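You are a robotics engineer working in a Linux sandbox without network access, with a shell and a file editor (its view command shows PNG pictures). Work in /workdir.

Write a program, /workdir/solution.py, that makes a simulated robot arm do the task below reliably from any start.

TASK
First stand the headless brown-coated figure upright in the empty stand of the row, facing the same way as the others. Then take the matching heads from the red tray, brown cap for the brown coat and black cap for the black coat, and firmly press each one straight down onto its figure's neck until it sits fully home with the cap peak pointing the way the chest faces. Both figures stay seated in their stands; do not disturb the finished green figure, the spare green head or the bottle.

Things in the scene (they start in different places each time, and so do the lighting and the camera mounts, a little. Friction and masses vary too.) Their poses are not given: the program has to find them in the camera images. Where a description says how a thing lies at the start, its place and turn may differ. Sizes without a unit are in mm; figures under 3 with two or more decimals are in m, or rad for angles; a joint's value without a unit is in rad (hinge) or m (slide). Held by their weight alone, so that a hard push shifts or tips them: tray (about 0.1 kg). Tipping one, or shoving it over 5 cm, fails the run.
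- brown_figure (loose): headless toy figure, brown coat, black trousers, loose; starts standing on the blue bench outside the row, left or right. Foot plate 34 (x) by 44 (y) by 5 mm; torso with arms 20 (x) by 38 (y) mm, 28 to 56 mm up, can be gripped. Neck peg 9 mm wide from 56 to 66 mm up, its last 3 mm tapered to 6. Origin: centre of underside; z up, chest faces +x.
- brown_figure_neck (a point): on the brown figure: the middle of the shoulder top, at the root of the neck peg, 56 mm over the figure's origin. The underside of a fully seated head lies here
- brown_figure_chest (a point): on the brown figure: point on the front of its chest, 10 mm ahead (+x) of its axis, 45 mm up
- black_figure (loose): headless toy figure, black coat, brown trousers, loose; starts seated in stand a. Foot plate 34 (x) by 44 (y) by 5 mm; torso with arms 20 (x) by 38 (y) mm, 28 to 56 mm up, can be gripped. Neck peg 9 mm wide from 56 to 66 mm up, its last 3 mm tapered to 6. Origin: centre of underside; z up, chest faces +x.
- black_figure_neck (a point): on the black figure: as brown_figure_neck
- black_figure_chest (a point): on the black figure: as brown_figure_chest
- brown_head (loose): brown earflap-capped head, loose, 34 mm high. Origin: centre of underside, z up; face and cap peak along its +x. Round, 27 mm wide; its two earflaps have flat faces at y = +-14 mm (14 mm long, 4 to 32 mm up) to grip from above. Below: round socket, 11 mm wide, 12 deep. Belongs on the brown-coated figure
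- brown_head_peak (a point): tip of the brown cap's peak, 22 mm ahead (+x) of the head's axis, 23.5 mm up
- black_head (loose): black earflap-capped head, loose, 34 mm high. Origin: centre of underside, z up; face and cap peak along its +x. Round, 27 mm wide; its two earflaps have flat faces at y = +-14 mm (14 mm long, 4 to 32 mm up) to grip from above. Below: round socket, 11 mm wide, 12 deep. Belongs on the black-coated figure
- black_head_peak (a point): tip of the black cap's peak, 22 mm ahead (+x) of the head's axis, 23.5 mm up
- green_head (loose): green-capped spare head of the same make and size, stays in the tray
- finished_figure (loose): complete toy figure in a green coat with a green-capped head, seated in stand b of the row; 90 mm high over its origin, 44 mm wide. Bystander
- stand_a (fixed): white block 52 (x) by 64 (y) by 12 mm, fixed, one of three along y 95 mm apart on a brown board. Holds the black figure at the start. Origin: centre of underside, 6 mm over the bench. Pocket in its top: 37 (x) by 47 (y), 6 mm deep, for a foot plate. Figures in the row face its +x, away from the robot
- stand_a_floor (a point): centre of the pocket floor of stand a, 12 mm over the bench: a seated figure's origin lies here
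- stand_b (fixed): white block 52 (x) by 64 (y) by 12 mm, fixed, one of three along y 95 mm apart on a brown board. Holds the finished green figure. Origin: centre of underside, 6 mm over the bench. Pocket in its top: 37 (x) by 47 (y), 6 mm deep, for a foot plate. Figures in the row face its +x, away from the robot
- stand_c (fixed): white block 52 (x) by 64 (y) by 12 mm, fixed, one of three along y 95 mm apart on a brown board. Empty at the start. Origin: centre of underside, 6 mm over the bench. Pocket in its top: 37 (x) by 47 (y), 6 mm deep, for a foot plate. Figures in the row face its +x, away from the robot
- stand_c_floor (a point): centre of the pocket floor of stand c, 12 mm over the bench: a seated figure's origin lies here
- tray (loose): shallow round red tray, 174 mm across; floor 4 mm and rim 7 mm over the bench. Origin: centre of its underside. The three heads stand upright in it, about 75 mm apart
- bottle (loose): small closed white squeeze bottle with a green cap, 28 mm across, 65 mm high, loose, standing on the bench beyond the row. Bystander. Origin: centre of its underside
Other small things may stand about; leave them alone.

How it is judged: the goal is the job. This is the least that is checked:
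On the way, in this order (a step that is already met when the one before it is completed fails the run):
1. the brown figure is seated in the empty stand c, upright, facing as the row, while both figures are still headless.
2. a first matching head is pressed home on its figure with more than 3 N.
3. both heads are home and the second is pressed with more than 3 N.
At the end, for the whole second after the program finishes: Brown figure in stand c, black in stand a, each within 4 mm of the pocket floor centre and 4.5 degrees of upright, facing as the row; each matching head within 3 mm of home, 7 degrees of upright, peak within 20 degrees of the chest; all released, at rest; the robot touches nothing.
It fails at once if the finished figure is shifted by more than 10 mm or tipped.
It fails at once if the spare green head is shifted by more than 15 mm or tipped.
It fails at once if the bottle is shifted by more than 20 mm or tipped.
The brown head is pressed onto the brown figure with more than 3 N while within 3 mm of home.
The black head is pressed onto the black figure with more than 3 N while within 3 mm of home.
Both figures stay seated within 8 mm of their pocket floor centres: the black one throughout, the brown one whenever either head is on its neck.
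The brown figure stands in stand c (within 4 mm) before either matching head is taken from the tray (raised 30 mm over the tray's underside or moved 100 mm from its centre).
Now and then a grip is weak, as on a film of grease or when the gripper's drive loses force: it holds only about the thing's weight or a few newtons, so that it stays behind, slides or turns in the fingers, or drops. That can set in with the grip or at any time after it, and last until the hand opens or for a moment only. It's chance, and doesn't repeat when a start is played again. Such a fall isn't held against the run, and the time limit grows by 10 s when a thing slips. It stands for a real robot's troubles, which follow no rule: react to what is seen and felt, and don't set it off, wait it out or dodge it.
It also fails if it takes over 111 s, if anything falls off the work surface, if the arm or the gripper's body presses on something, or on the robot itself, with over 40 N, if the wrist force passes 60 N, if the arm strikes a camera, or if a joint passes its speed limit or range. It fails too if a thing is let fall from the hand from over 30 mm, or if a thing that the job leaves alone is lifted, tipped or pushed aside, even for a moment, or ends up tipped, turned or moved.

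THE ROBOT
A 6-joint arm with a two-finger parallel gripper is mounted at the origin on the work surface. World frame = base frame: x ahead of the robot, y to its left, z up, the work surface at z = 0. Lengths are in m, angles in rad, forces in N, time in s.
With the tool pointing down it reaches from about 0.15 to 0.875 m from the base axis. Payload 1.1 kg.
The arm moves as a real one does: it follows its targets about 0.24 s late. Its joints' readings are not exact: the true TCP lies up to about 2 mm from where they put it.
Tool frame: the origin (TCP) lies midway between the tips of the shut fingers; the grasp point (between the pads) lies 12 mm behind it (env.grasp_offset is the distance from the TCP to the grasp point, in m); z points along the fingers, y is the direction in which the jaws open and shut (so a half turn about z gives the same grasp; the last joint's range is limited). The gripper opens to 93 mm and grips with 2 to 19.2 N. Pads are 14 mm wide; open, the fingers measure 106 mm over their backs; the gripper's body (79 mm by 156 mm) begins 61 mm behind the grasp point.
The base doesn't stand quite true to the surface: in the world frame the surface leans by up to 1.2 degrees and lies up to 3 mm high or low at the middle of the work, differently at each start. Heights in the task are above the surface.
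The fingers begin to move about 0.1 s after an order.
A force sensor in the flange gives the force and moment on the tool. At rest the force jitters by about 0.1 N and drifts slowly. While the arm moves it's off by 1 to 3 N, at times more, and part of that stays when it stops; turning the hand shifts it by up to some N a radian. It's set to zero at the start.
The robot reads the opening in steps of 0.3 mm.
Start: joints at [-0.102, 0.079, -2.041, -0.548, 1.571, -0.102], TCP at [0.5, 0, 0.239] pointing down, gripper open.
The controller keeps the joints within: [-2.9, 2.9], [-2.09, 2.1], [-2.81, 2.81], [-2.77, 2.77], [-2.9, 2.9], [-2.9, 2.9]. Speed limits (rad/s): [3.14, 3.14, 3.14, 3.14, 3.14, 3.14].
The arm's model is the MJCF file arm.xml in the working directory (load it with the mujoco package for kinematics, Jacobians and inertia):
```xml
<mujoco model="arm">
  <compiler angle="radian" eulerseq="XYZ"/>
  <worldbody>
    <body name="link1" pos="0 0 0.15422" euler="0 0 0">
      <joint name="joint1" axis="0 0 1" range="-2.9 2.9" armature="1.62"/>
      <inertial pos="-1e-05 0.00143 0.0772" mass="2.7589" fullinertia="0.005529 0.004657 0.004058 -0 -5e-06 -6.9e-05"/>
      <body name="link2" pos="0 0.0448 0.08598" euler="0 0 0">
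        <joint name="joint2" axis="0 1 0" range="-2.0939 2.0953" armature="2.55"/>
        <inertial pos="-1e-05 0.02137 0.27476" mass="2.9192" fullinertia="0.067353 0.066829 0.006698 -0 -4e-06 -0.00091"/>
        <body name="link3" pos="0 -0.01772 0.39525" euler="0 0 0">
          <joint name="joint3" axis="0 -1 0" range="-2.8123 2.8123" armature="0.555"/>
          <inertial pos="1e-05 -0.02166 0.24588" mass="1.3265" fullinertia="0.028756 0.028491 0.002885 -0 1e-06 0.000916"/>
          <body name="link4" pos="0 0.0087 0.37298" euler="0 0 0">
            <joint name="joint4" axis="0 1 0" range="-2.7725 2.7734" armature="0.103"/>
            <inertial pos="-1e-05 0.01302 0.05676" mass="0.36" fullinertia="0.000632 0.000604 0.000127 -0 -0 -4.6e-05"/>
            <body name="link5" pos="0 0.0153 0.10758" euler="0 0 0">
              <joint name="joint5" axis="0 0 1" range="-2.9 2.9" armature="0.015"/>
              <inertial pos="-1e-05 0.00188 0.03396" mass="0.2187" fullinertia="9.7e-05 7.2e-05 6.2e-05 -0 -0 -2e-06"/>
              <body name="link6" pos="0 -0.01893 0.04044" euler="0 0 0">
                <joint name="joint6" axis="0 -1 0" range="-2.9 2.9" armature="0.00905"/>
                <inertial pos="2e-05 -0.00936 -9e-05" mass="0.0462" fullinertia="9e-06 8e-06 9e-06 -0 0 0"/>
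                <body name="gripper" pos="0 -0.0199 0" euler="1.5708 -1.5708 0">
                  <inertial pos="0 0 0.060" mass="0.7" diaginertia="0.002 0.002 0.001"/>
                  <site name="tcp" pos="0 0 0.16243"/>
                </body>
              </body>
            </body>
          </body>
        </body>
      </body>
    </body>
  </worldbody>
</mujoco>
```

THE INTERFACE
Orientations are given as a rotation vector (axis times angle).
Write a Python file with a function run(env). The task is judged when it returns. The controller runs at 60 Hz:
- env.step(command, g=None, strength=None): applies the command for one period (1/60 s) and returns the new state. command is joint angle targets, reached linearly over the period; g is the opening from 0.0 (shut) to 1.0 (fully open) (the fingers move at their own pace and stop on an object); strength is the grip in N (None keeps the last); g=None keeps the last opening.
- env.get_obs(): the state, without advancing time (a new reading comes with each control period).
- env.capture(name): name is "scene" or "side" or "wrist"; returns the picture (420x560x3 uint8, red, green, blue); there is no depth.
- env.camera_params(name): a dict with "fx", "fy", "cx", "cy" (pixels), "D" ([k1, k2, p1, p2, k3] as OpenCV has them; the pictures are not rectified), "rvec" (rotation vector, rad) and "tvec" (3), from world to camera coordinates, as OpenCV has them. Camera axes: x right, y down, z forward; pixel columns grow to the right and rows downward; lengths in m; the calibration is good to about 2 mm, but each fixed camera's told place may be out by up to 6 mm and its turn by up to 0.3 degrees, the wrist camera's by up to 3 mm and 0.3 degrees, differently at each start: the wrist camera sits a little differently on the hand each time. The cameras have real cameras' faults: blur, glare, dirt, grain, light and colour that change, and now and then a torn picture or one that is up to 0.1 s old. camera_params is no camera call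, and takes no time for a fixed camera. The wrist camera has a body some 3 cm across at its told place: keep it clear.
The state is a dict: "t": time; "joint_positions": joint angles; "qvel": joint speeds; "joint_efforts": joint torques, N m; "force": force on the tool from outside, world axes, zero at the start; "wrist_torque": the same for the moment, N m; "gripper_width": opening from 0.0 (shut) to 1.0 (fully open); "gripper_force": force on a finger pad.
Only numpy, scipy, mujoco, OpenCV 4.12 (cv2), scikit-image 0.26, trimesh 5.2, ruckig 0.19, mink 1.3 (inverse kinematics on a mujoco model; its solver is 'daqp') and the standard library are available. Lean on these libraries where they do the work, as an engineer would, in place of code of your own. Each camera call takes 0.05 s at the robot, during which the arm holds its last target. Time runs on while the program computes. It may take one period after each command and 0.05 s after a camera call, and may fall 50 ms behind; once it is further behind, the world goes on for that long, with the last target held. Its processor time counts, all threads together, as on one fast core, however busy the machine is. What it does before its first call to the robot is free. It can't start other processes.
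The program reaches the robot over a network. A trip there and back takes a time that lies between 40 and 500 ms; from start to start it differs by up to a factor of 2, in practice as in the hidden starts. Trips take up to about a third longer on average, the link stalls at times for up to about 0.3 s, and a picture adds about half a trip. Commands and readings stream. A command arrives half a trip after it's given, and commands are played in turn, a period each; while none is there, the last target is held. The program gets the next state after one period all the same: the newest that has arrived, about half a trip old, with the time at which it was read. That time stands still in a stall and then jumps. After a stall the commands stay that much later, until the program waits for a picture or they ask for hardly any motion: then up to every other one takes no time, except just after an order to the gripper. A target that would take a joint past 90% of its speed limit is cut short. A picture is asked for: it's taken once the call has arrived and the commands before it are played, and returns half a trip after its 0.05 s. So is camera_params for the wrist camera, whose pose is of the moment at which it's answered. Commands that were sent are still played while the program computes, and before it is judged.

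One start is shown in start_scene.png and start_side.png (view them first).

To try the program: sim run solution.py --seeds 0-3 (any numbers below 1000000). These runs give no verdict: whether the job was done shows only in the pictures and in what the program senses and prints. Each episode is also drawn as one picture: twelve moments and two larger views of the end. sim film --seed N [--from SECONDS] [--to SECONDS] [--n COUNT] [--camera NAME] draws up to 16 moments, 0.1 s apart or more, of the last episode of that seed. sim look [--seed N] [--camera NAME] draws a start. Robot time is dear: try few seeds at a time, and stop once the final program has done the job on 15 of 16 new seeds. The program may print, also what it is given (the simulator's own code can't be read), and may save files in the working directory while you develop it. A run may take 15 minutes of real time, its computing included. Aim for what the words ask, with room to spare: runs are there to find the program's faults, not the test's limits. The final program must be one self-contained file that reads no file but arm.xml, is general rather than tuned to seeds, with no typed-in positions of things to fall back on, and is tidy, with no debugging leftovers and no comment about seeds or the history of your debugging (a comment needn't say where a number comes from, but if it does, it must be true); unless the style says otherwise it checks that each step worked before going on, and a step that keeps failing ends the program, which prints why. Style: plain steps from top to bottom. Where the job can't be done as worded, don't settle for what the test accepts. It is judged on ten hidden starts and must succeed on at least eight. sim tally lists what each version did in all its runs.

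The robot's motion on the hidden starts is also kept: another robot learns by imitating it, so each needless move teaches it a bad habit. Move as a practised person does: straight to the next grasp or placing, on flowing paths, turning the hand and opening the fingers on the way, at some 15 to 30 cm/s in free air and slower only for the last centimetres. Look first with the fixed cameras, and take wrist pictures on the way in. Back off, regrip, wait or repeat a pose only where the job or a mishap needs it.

View /workdir/start_scene.png

View /workdir/start_side.png

```bash
cd /workdir; ls -la; cat arm.xml | head -5; sim --help; sim tally; nproc; python -V
```

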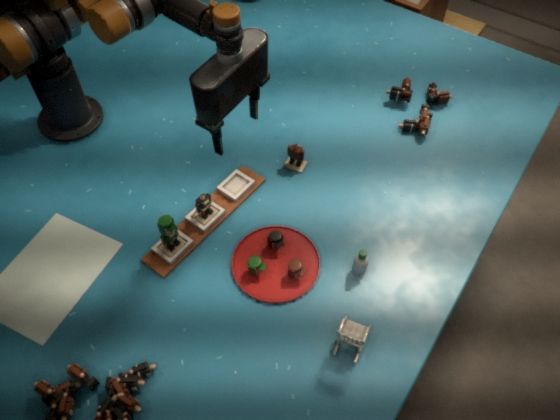

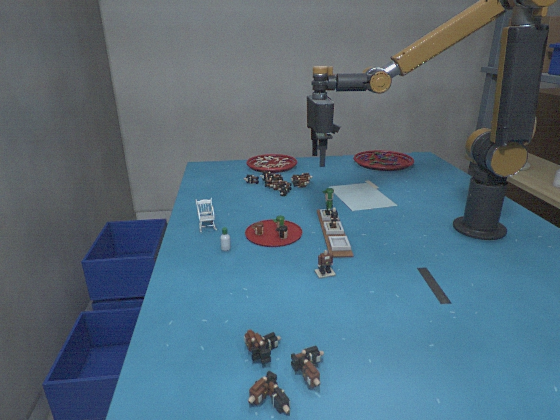

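```text
total 688
drwxr-xr-x  3 agent agent   4096 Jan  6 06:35 .
drwxr-xr-x 23 root  root    4096 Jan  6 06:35 ..
-rw-r--r--  1 agent agent   2072 Jan  1  1970 arm.xml
drwxr-xr-x  2 agent agent   4096 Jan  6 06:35 pics
-rw-r--r--  1 agent agent 305001 Jan  1  1970 start_scene.png
-rw-r--r--  1 agent agent 379252 Jan  1  1970 start_side.png
<mujoco model="arm">
  <compiler angle="radian" eulerseq="XYZ"/>
  <worldbody>
    <body name="link1" pos="0 0 0.15422" euler="0 0 0">
      <joint name="joint1" axis="0 0 1" range="-2.9 2.9" armature="1.62"/>
usage: sim [-h] {run,look,film,tally} ...

positional arguments:
  {run,look,film,tally}

options:
  -h, --help            show this help message and exit
no runs yet
4
Python 3.13.15
```

```bash
cd /workdir; ls pics; for c in run look film tally; do sim $c --help; done; pip list 2>/dev/null
```

```bash
cd /workdir; sim look --seed 1 --camera wrist; sim look --seed 1; ls -R pics
```

```text
usage: sim run [-h] [--seeds SEEDS] [--film] program

positional arguments:
  program

options:
  -h, --help     show this help message and exit
  --seeds SEEDS
  --film
usage: sim look [-h] [--seed SEED] [--camera CAMERA]

options:
  -h, --help       show this help message and exit
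  --seed SEED
  --camera CAMERA
usage: sim film [-h] [--seed SEED] [--from START] [--to STOP] [--n N]
                [--camera CAMERA]

options:
  -h, --help       show this help message and exit
  --seed SEED
  --from START
  --to STOP
  --n N
  --camera CAMERA
usage: sim tally [-h] [program]

positional arguments:
  program

options:
  -h, --help  show this help message and exit
```

```text
picture: /workdir/pics/look_1.png
picture: /workdir/pics/look_2.png
pics:
look_1.png
look_2.png
```

View /workdir/pics/look_1.png

View /workdir/pics/look_2.png

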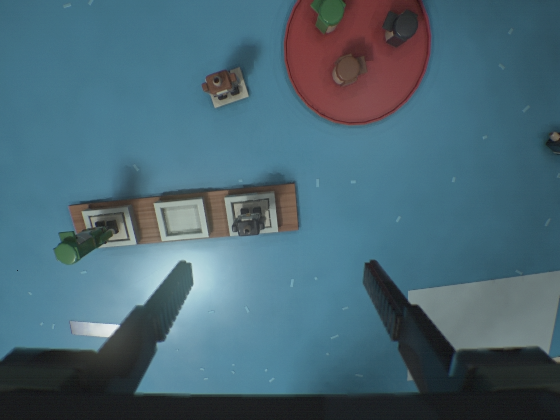

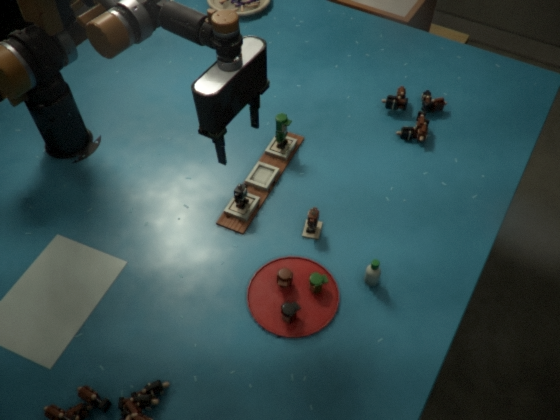

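```bash
cd /workdir; mkdir -p looks; for s in 0 2 3 4 5 6 7 8 9 10 11 12; do for c in scene wrist side; do p=$(sim look --seed $s --camera $c | awk '{print $2}'); mv $p looks/${c}_$s.png; done; done
cat > mont.py <<'E'
import cv2,numpy as np,sys
def mont(ims,n):
    ims=list(ims)
    while len(ims)%n: ims.append(np.zeros_like(ims[0]))
    return np.vstack([np.hstack(ims[i:i+n]) for i in range(0,len(ims),n)])
if __name__=='__main__':
    cv2.imwrite(sys.argv[1],mont([cv2.imread(f) for f in sys.argv[3:]],int(sys.argv[2])))
E
for c in scene wrist side; do python mont.py m_$c.png 3 $(for s in 0 2 3 4 5 6 7 8 9 10 11 12; do echo looks/${c}_$s.png; done); done
```

View /workdir/m_scene.png

View /workdir/m_wrist.png

View /workdir/m_side.png

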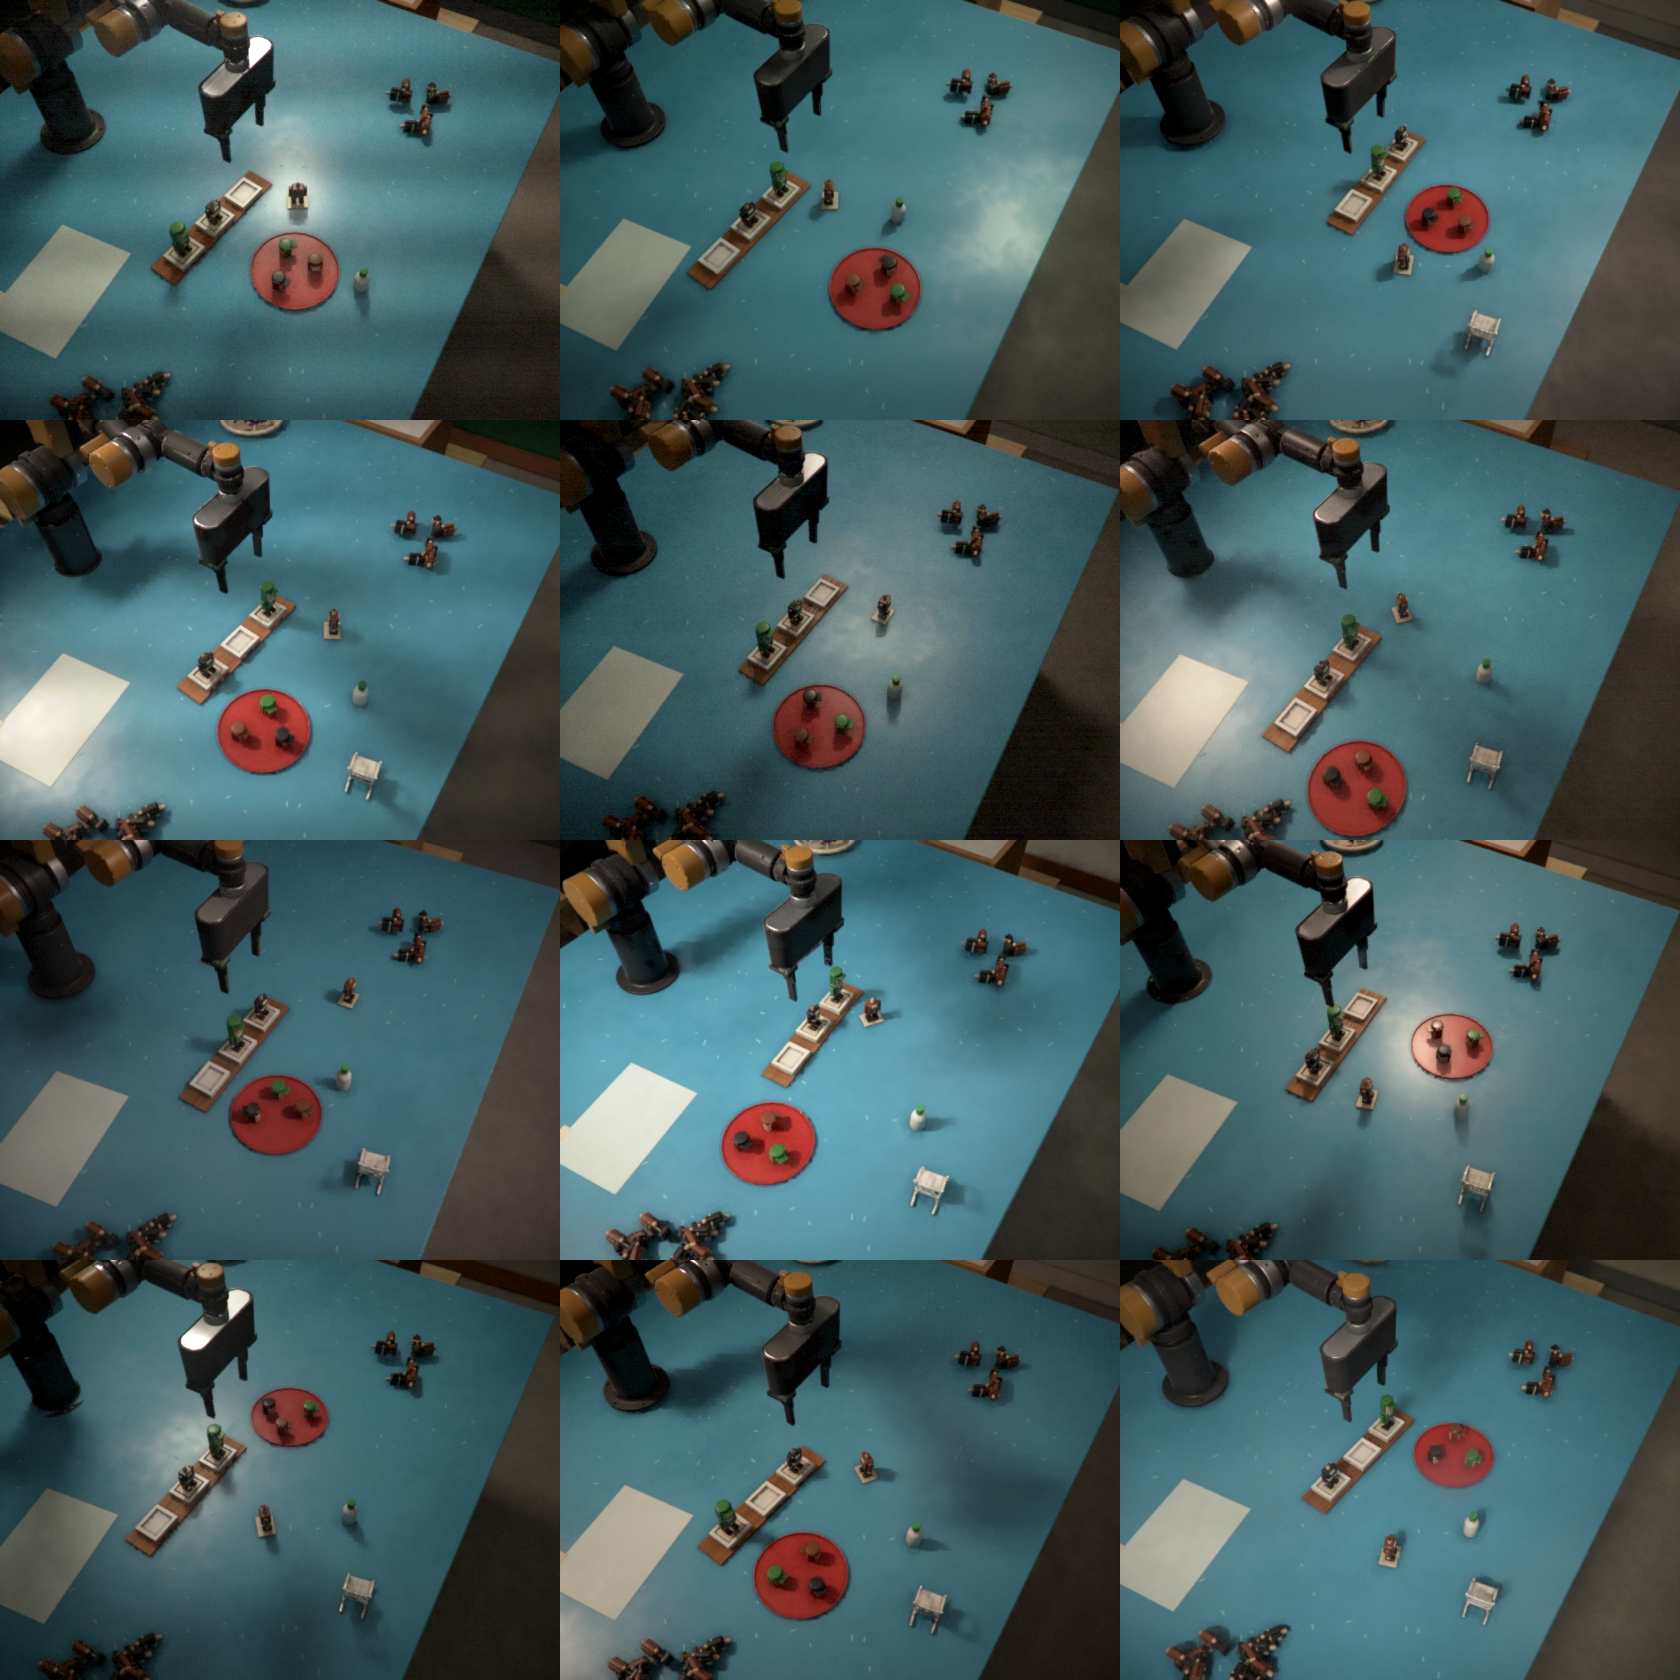

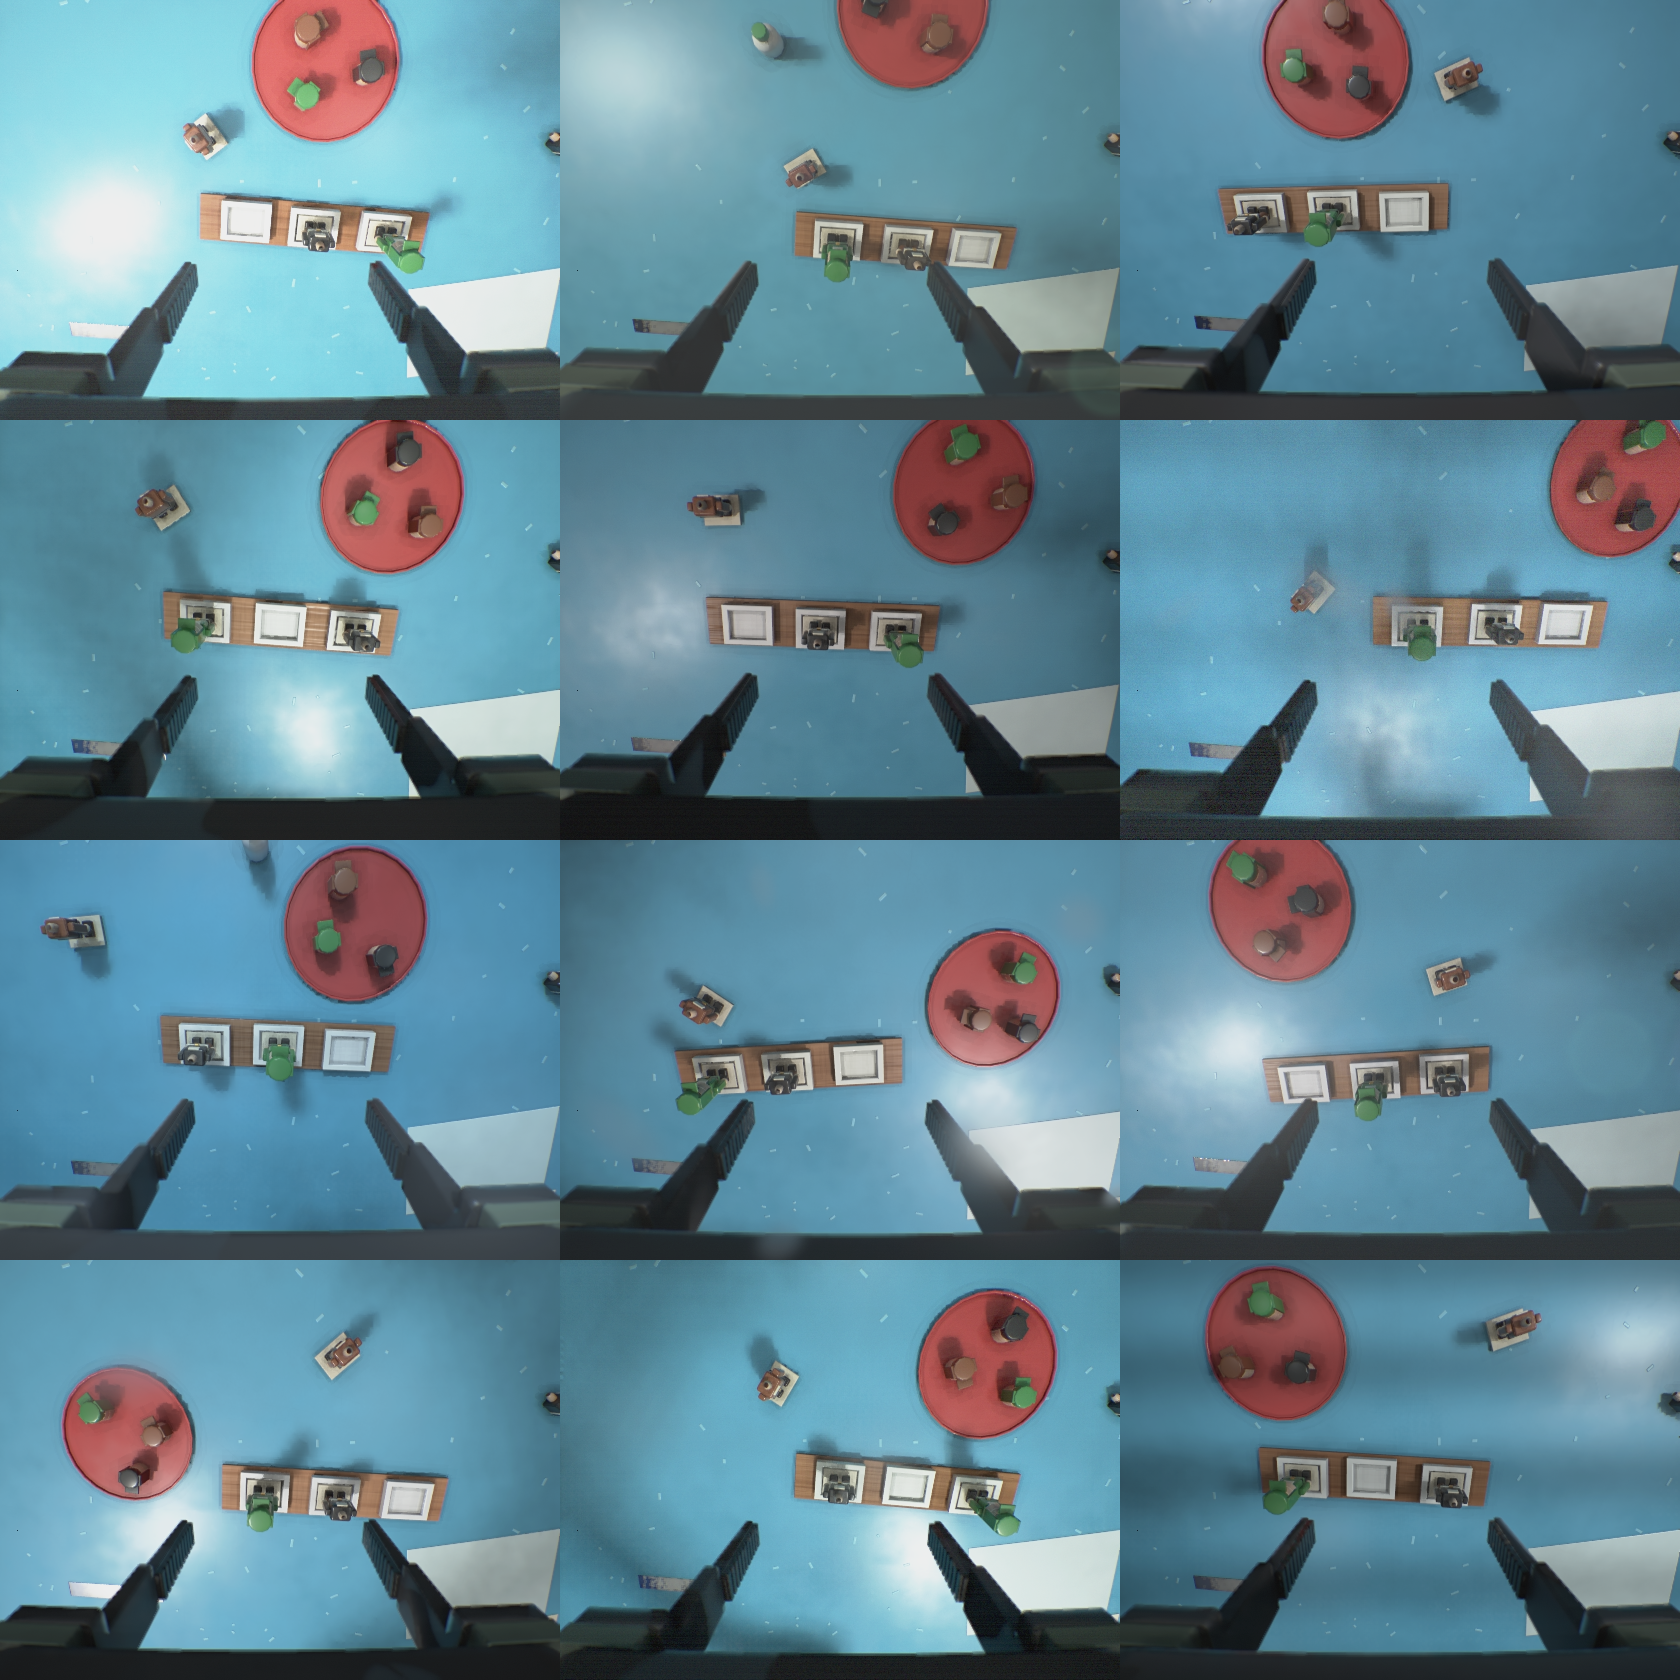

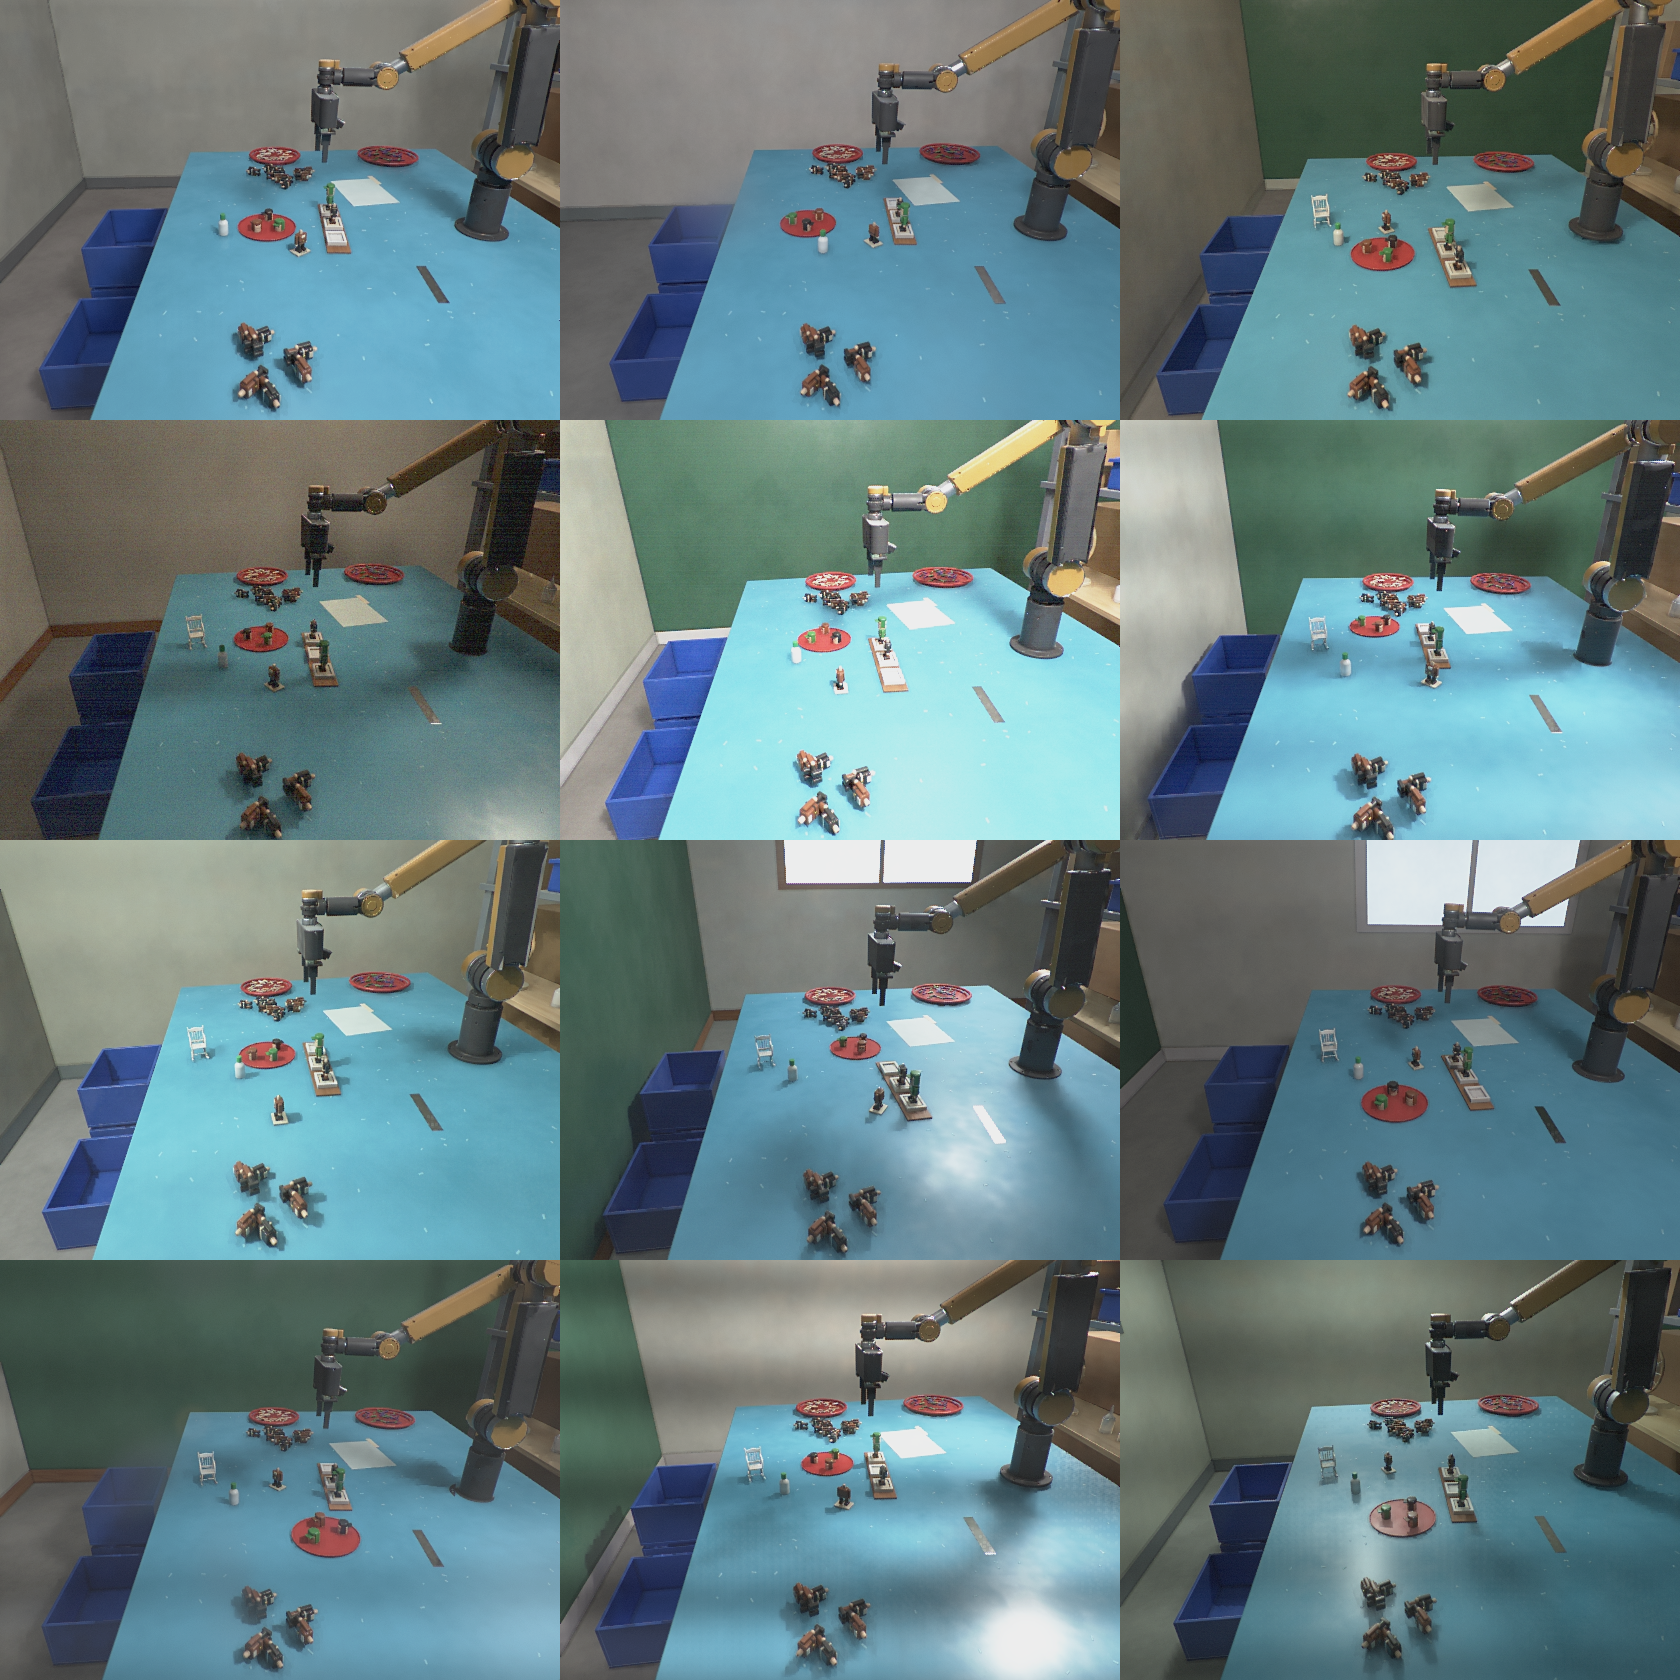

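```bash
cd /workdir; mkdir -p data; cat > probe0.py <<'E'
import numpy as np, pickle, mujoco, cv2, time,os
def run(env):
    o=env.get_obs(); print(o, env.grasp_offset, [a for a in dir(env) if not a.startswith('_')])
    d={'obs':o}
    for c in ['scene','side','wrist']:
        t=env.get_obs()['t']; d[c]=env.capture(c); t1=env.get_obs()['t']; d[c+'_p']=env.camera_params(c); print(c,d[c+'_p'],t,t1,env.get_obs()['t'])
    m=mujoco.MjModel.from_xml_path('arm.xml'); dd=mujoco.MjData(m); dd.qpos[:]=o['joint_positions']; mujoco.mj_kinematics(m,dd)
    R=dd.site_xmat[0].reshape(3,3); p=dd.site_xpos[0]; print(R,p)
    P=d['wrist_p']; Rc=cv2.Rodrigues(np.array(P['rvec']))[0]; C=-Rc.T@np.array(P['tvec'])
    print('cam in tool',R.T@(C-p)); print(R.T@Rc.T)
    pickle.dump(d,open('data/p0_%d.pkl'%len(os.listdir('data')),'wb'))
E
sim run probe0.py --seeds 0-1
```

```text
seed 0: ran (2.45 s)
  peaks (forces smoothed over 0.04 s; joint_speed as a share of its limit): {'wrist_N': 0.03, 'joint_speed': 0.0}
  printed:
    {'t': 0.0, 'joint_positions': array([-0.10229493,  0.07890415, -2.04170092, -0.54762313,  1.57080523,
           -0.10230266]), 'qvel': array([ 0.00111163, -0.00432001, -0.00174509,  0.00012489, -0.00148536,
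           -0.00036251]), 'joint_efforts': array([-9.89956548e-02, -1.23764988e+01,  8.51403098e+00, -1.67895146e+00,
           -8.80169362e-03,  6.74835195e-03]), 'force': array([0., 0., 0.]), 'wrist_torque': array([-5.71419150e-05, -8.04005000e-04,  4.86350986e-04]), 'gripper_force': 0.0, 'gripper_width': 1.001073883161512} 0.0115 ['IKError', 'camera_params', 'capture', 'get_obs', 'grasp_offset', 'step']
    scene {'fx': 532.35, 'fy': 532.35, 'cx': 284.8666666666667, 'cy': 227.0, 'D': array([-0.0055,  0.    ,  0.    ,  0.    ,  0.    ]), 'rvec': array([ 2.44899248,  0.68263808, -0.2087521 ]), 'tvec': array([-0.49882231, -0.21849892,  1.26512091])} 0.0 0.225 0.225
    side {'fx': 404.09250000000003, 'fy': 404.09250000000003, 'cx': 279.5, 'cy': 209.5, 'D': array([-0.,  0.,  0.,  0.,  0.]), 'rvec': array([ 0.1043671 ,  2.5996416 , -1.63859419]), 'tvec': array([0.60149117, 0.05977865, 1.21133077])} 0.225 0.525 0.525
    wrist {'fx': 292.0166666666667, 'fy': 296.15833333333336, 'cx': 279.5, 'cy': 209.5, 'D': array([-0.0428, -0.001 ,  0.    ,  0.    ,  0.    ]), 'rvec': array([-2.05842207,  2.05993091,  0.31068064]), 'tvec': array([0.00101585, 0.43929395, 0.53373871])} 0.525 0.8833 1.0583
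    [[ 9.99997638e-01  3.79399181e-06 -2.17327583e-03]
     [ 4.30627798e-06 -9.99999972e-01  2.35716104e-04]
     [-2.17327488e-03 -2.35724906e-04 -9.99997611e-01]] [4.99365687e-01 8.93199308e-05 2.37746155e-01]
    cam in tool [ 0.07795852 -0.00110446 -0.14215488]
    [[-5.55569078e-04 -9.55799760e-01 -2.94017874e-01]
     [ 9.99998794e-01 -9.57416790e-04  1.22281794e-03]
     [-1.45026674e-03 -2.94016840e-01  9.55799139e-01]]
seed 1: ran (2.38 s)
  peaks (forces smoothed over 0.04 s; joint_speed as a share of its limit): {'wrist_N': 0.04, 'joint_speed': 0.0}
  printed:
    {'t': 0.0, 'joint_positions': array([-0.1022982 ,  0.07894574, -2.04171449, -0.54761419,  1.57079766,
           -0.10229937]), 'qvel': array([-0.00034708, -0.00361069, -0.00133972, -0.0003935 ,  0.00155852,
            0.00171639]), 'joint_efforts': array([ 1.23217095e-03, -1.22001784e+01,  8.59137587e+00, -1.68581762e+00,
            1.85633775e-02,  1.59671651e-02]), 'force': array([0., 0., 0.]), 'wrist_torque': array([0.00931888, 0.00621223, 0.00351145]), 'gripper_force': 0.0, 'gripper_width': 1.001073883161512} 0.0115 ['IKError', 'camera_params', 'capture', 'get_obs', 'grasp_offset', 'step']
    scene {'fx': 532.35, 'fy': 532.35, 'cx': 284.8666666666667, 'cy': 227.0, 'D': array([-0.0055,  0.    ,  0.    ,  0.    ,  0.    ]), 'rvec': array([ 2.41960189,  0.64878913, -0.23117248]), 'tvec': array([-0.50932813, -0.19655928,  1.25258713])} 0.0 0.2167 0.2167
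    side {'fx': 404.09250000000003, 'fy': 404.09250000000003, 'cx': 279.5, 'cy': 209.5, 'D': array([-0.,  0.,  0.,  0.,  0.]), 'rvec': array([ 0.15356325,  2.5996211 , -1.64981322]), 'tvec': array([0.59707294, 0.03494063, 1.23578584])} 0.2167 0.5167 0.5167
    wrist {'fx': 292.0166666666667, 'fy': 296.15833333333336, 'cx': 279.5, 'cy': 209.5, 'D': array([-0.0428, -0.001 ,  0.    ,  0.    ,  0.    ]), 'rvec': array([-2.05840293,  2.05992518,  0.31068896]), 'tvec': array([0.00101358, 0.43928503, 0.53373999])} 0.5167 0.825 1.0083
    [[ 9.99997496e-01 -2.77155166e-06 -2.23780495e-03]
     [-2.24626080e-06 -9.99999972e-01  2.34737354e-04]
     [-2.23780554e-03 -2.34731740e-04 -9.99997469e-01]] [4.99358288e-01 8.69135204e-05 2.37717860e-01]
    cam in tool [ 0.07795484 -0.00110488 -0.14218251]
    [[-5.54429587e-04 -9.55813862e-01 -2.93972028e-01]
     [ 9.99998785e-01 -9.58276105e-04  1.22972473e-03]
     [-1.45709431e-03 -2.93970989e-01  9.55813232e-01]]
2 run
```

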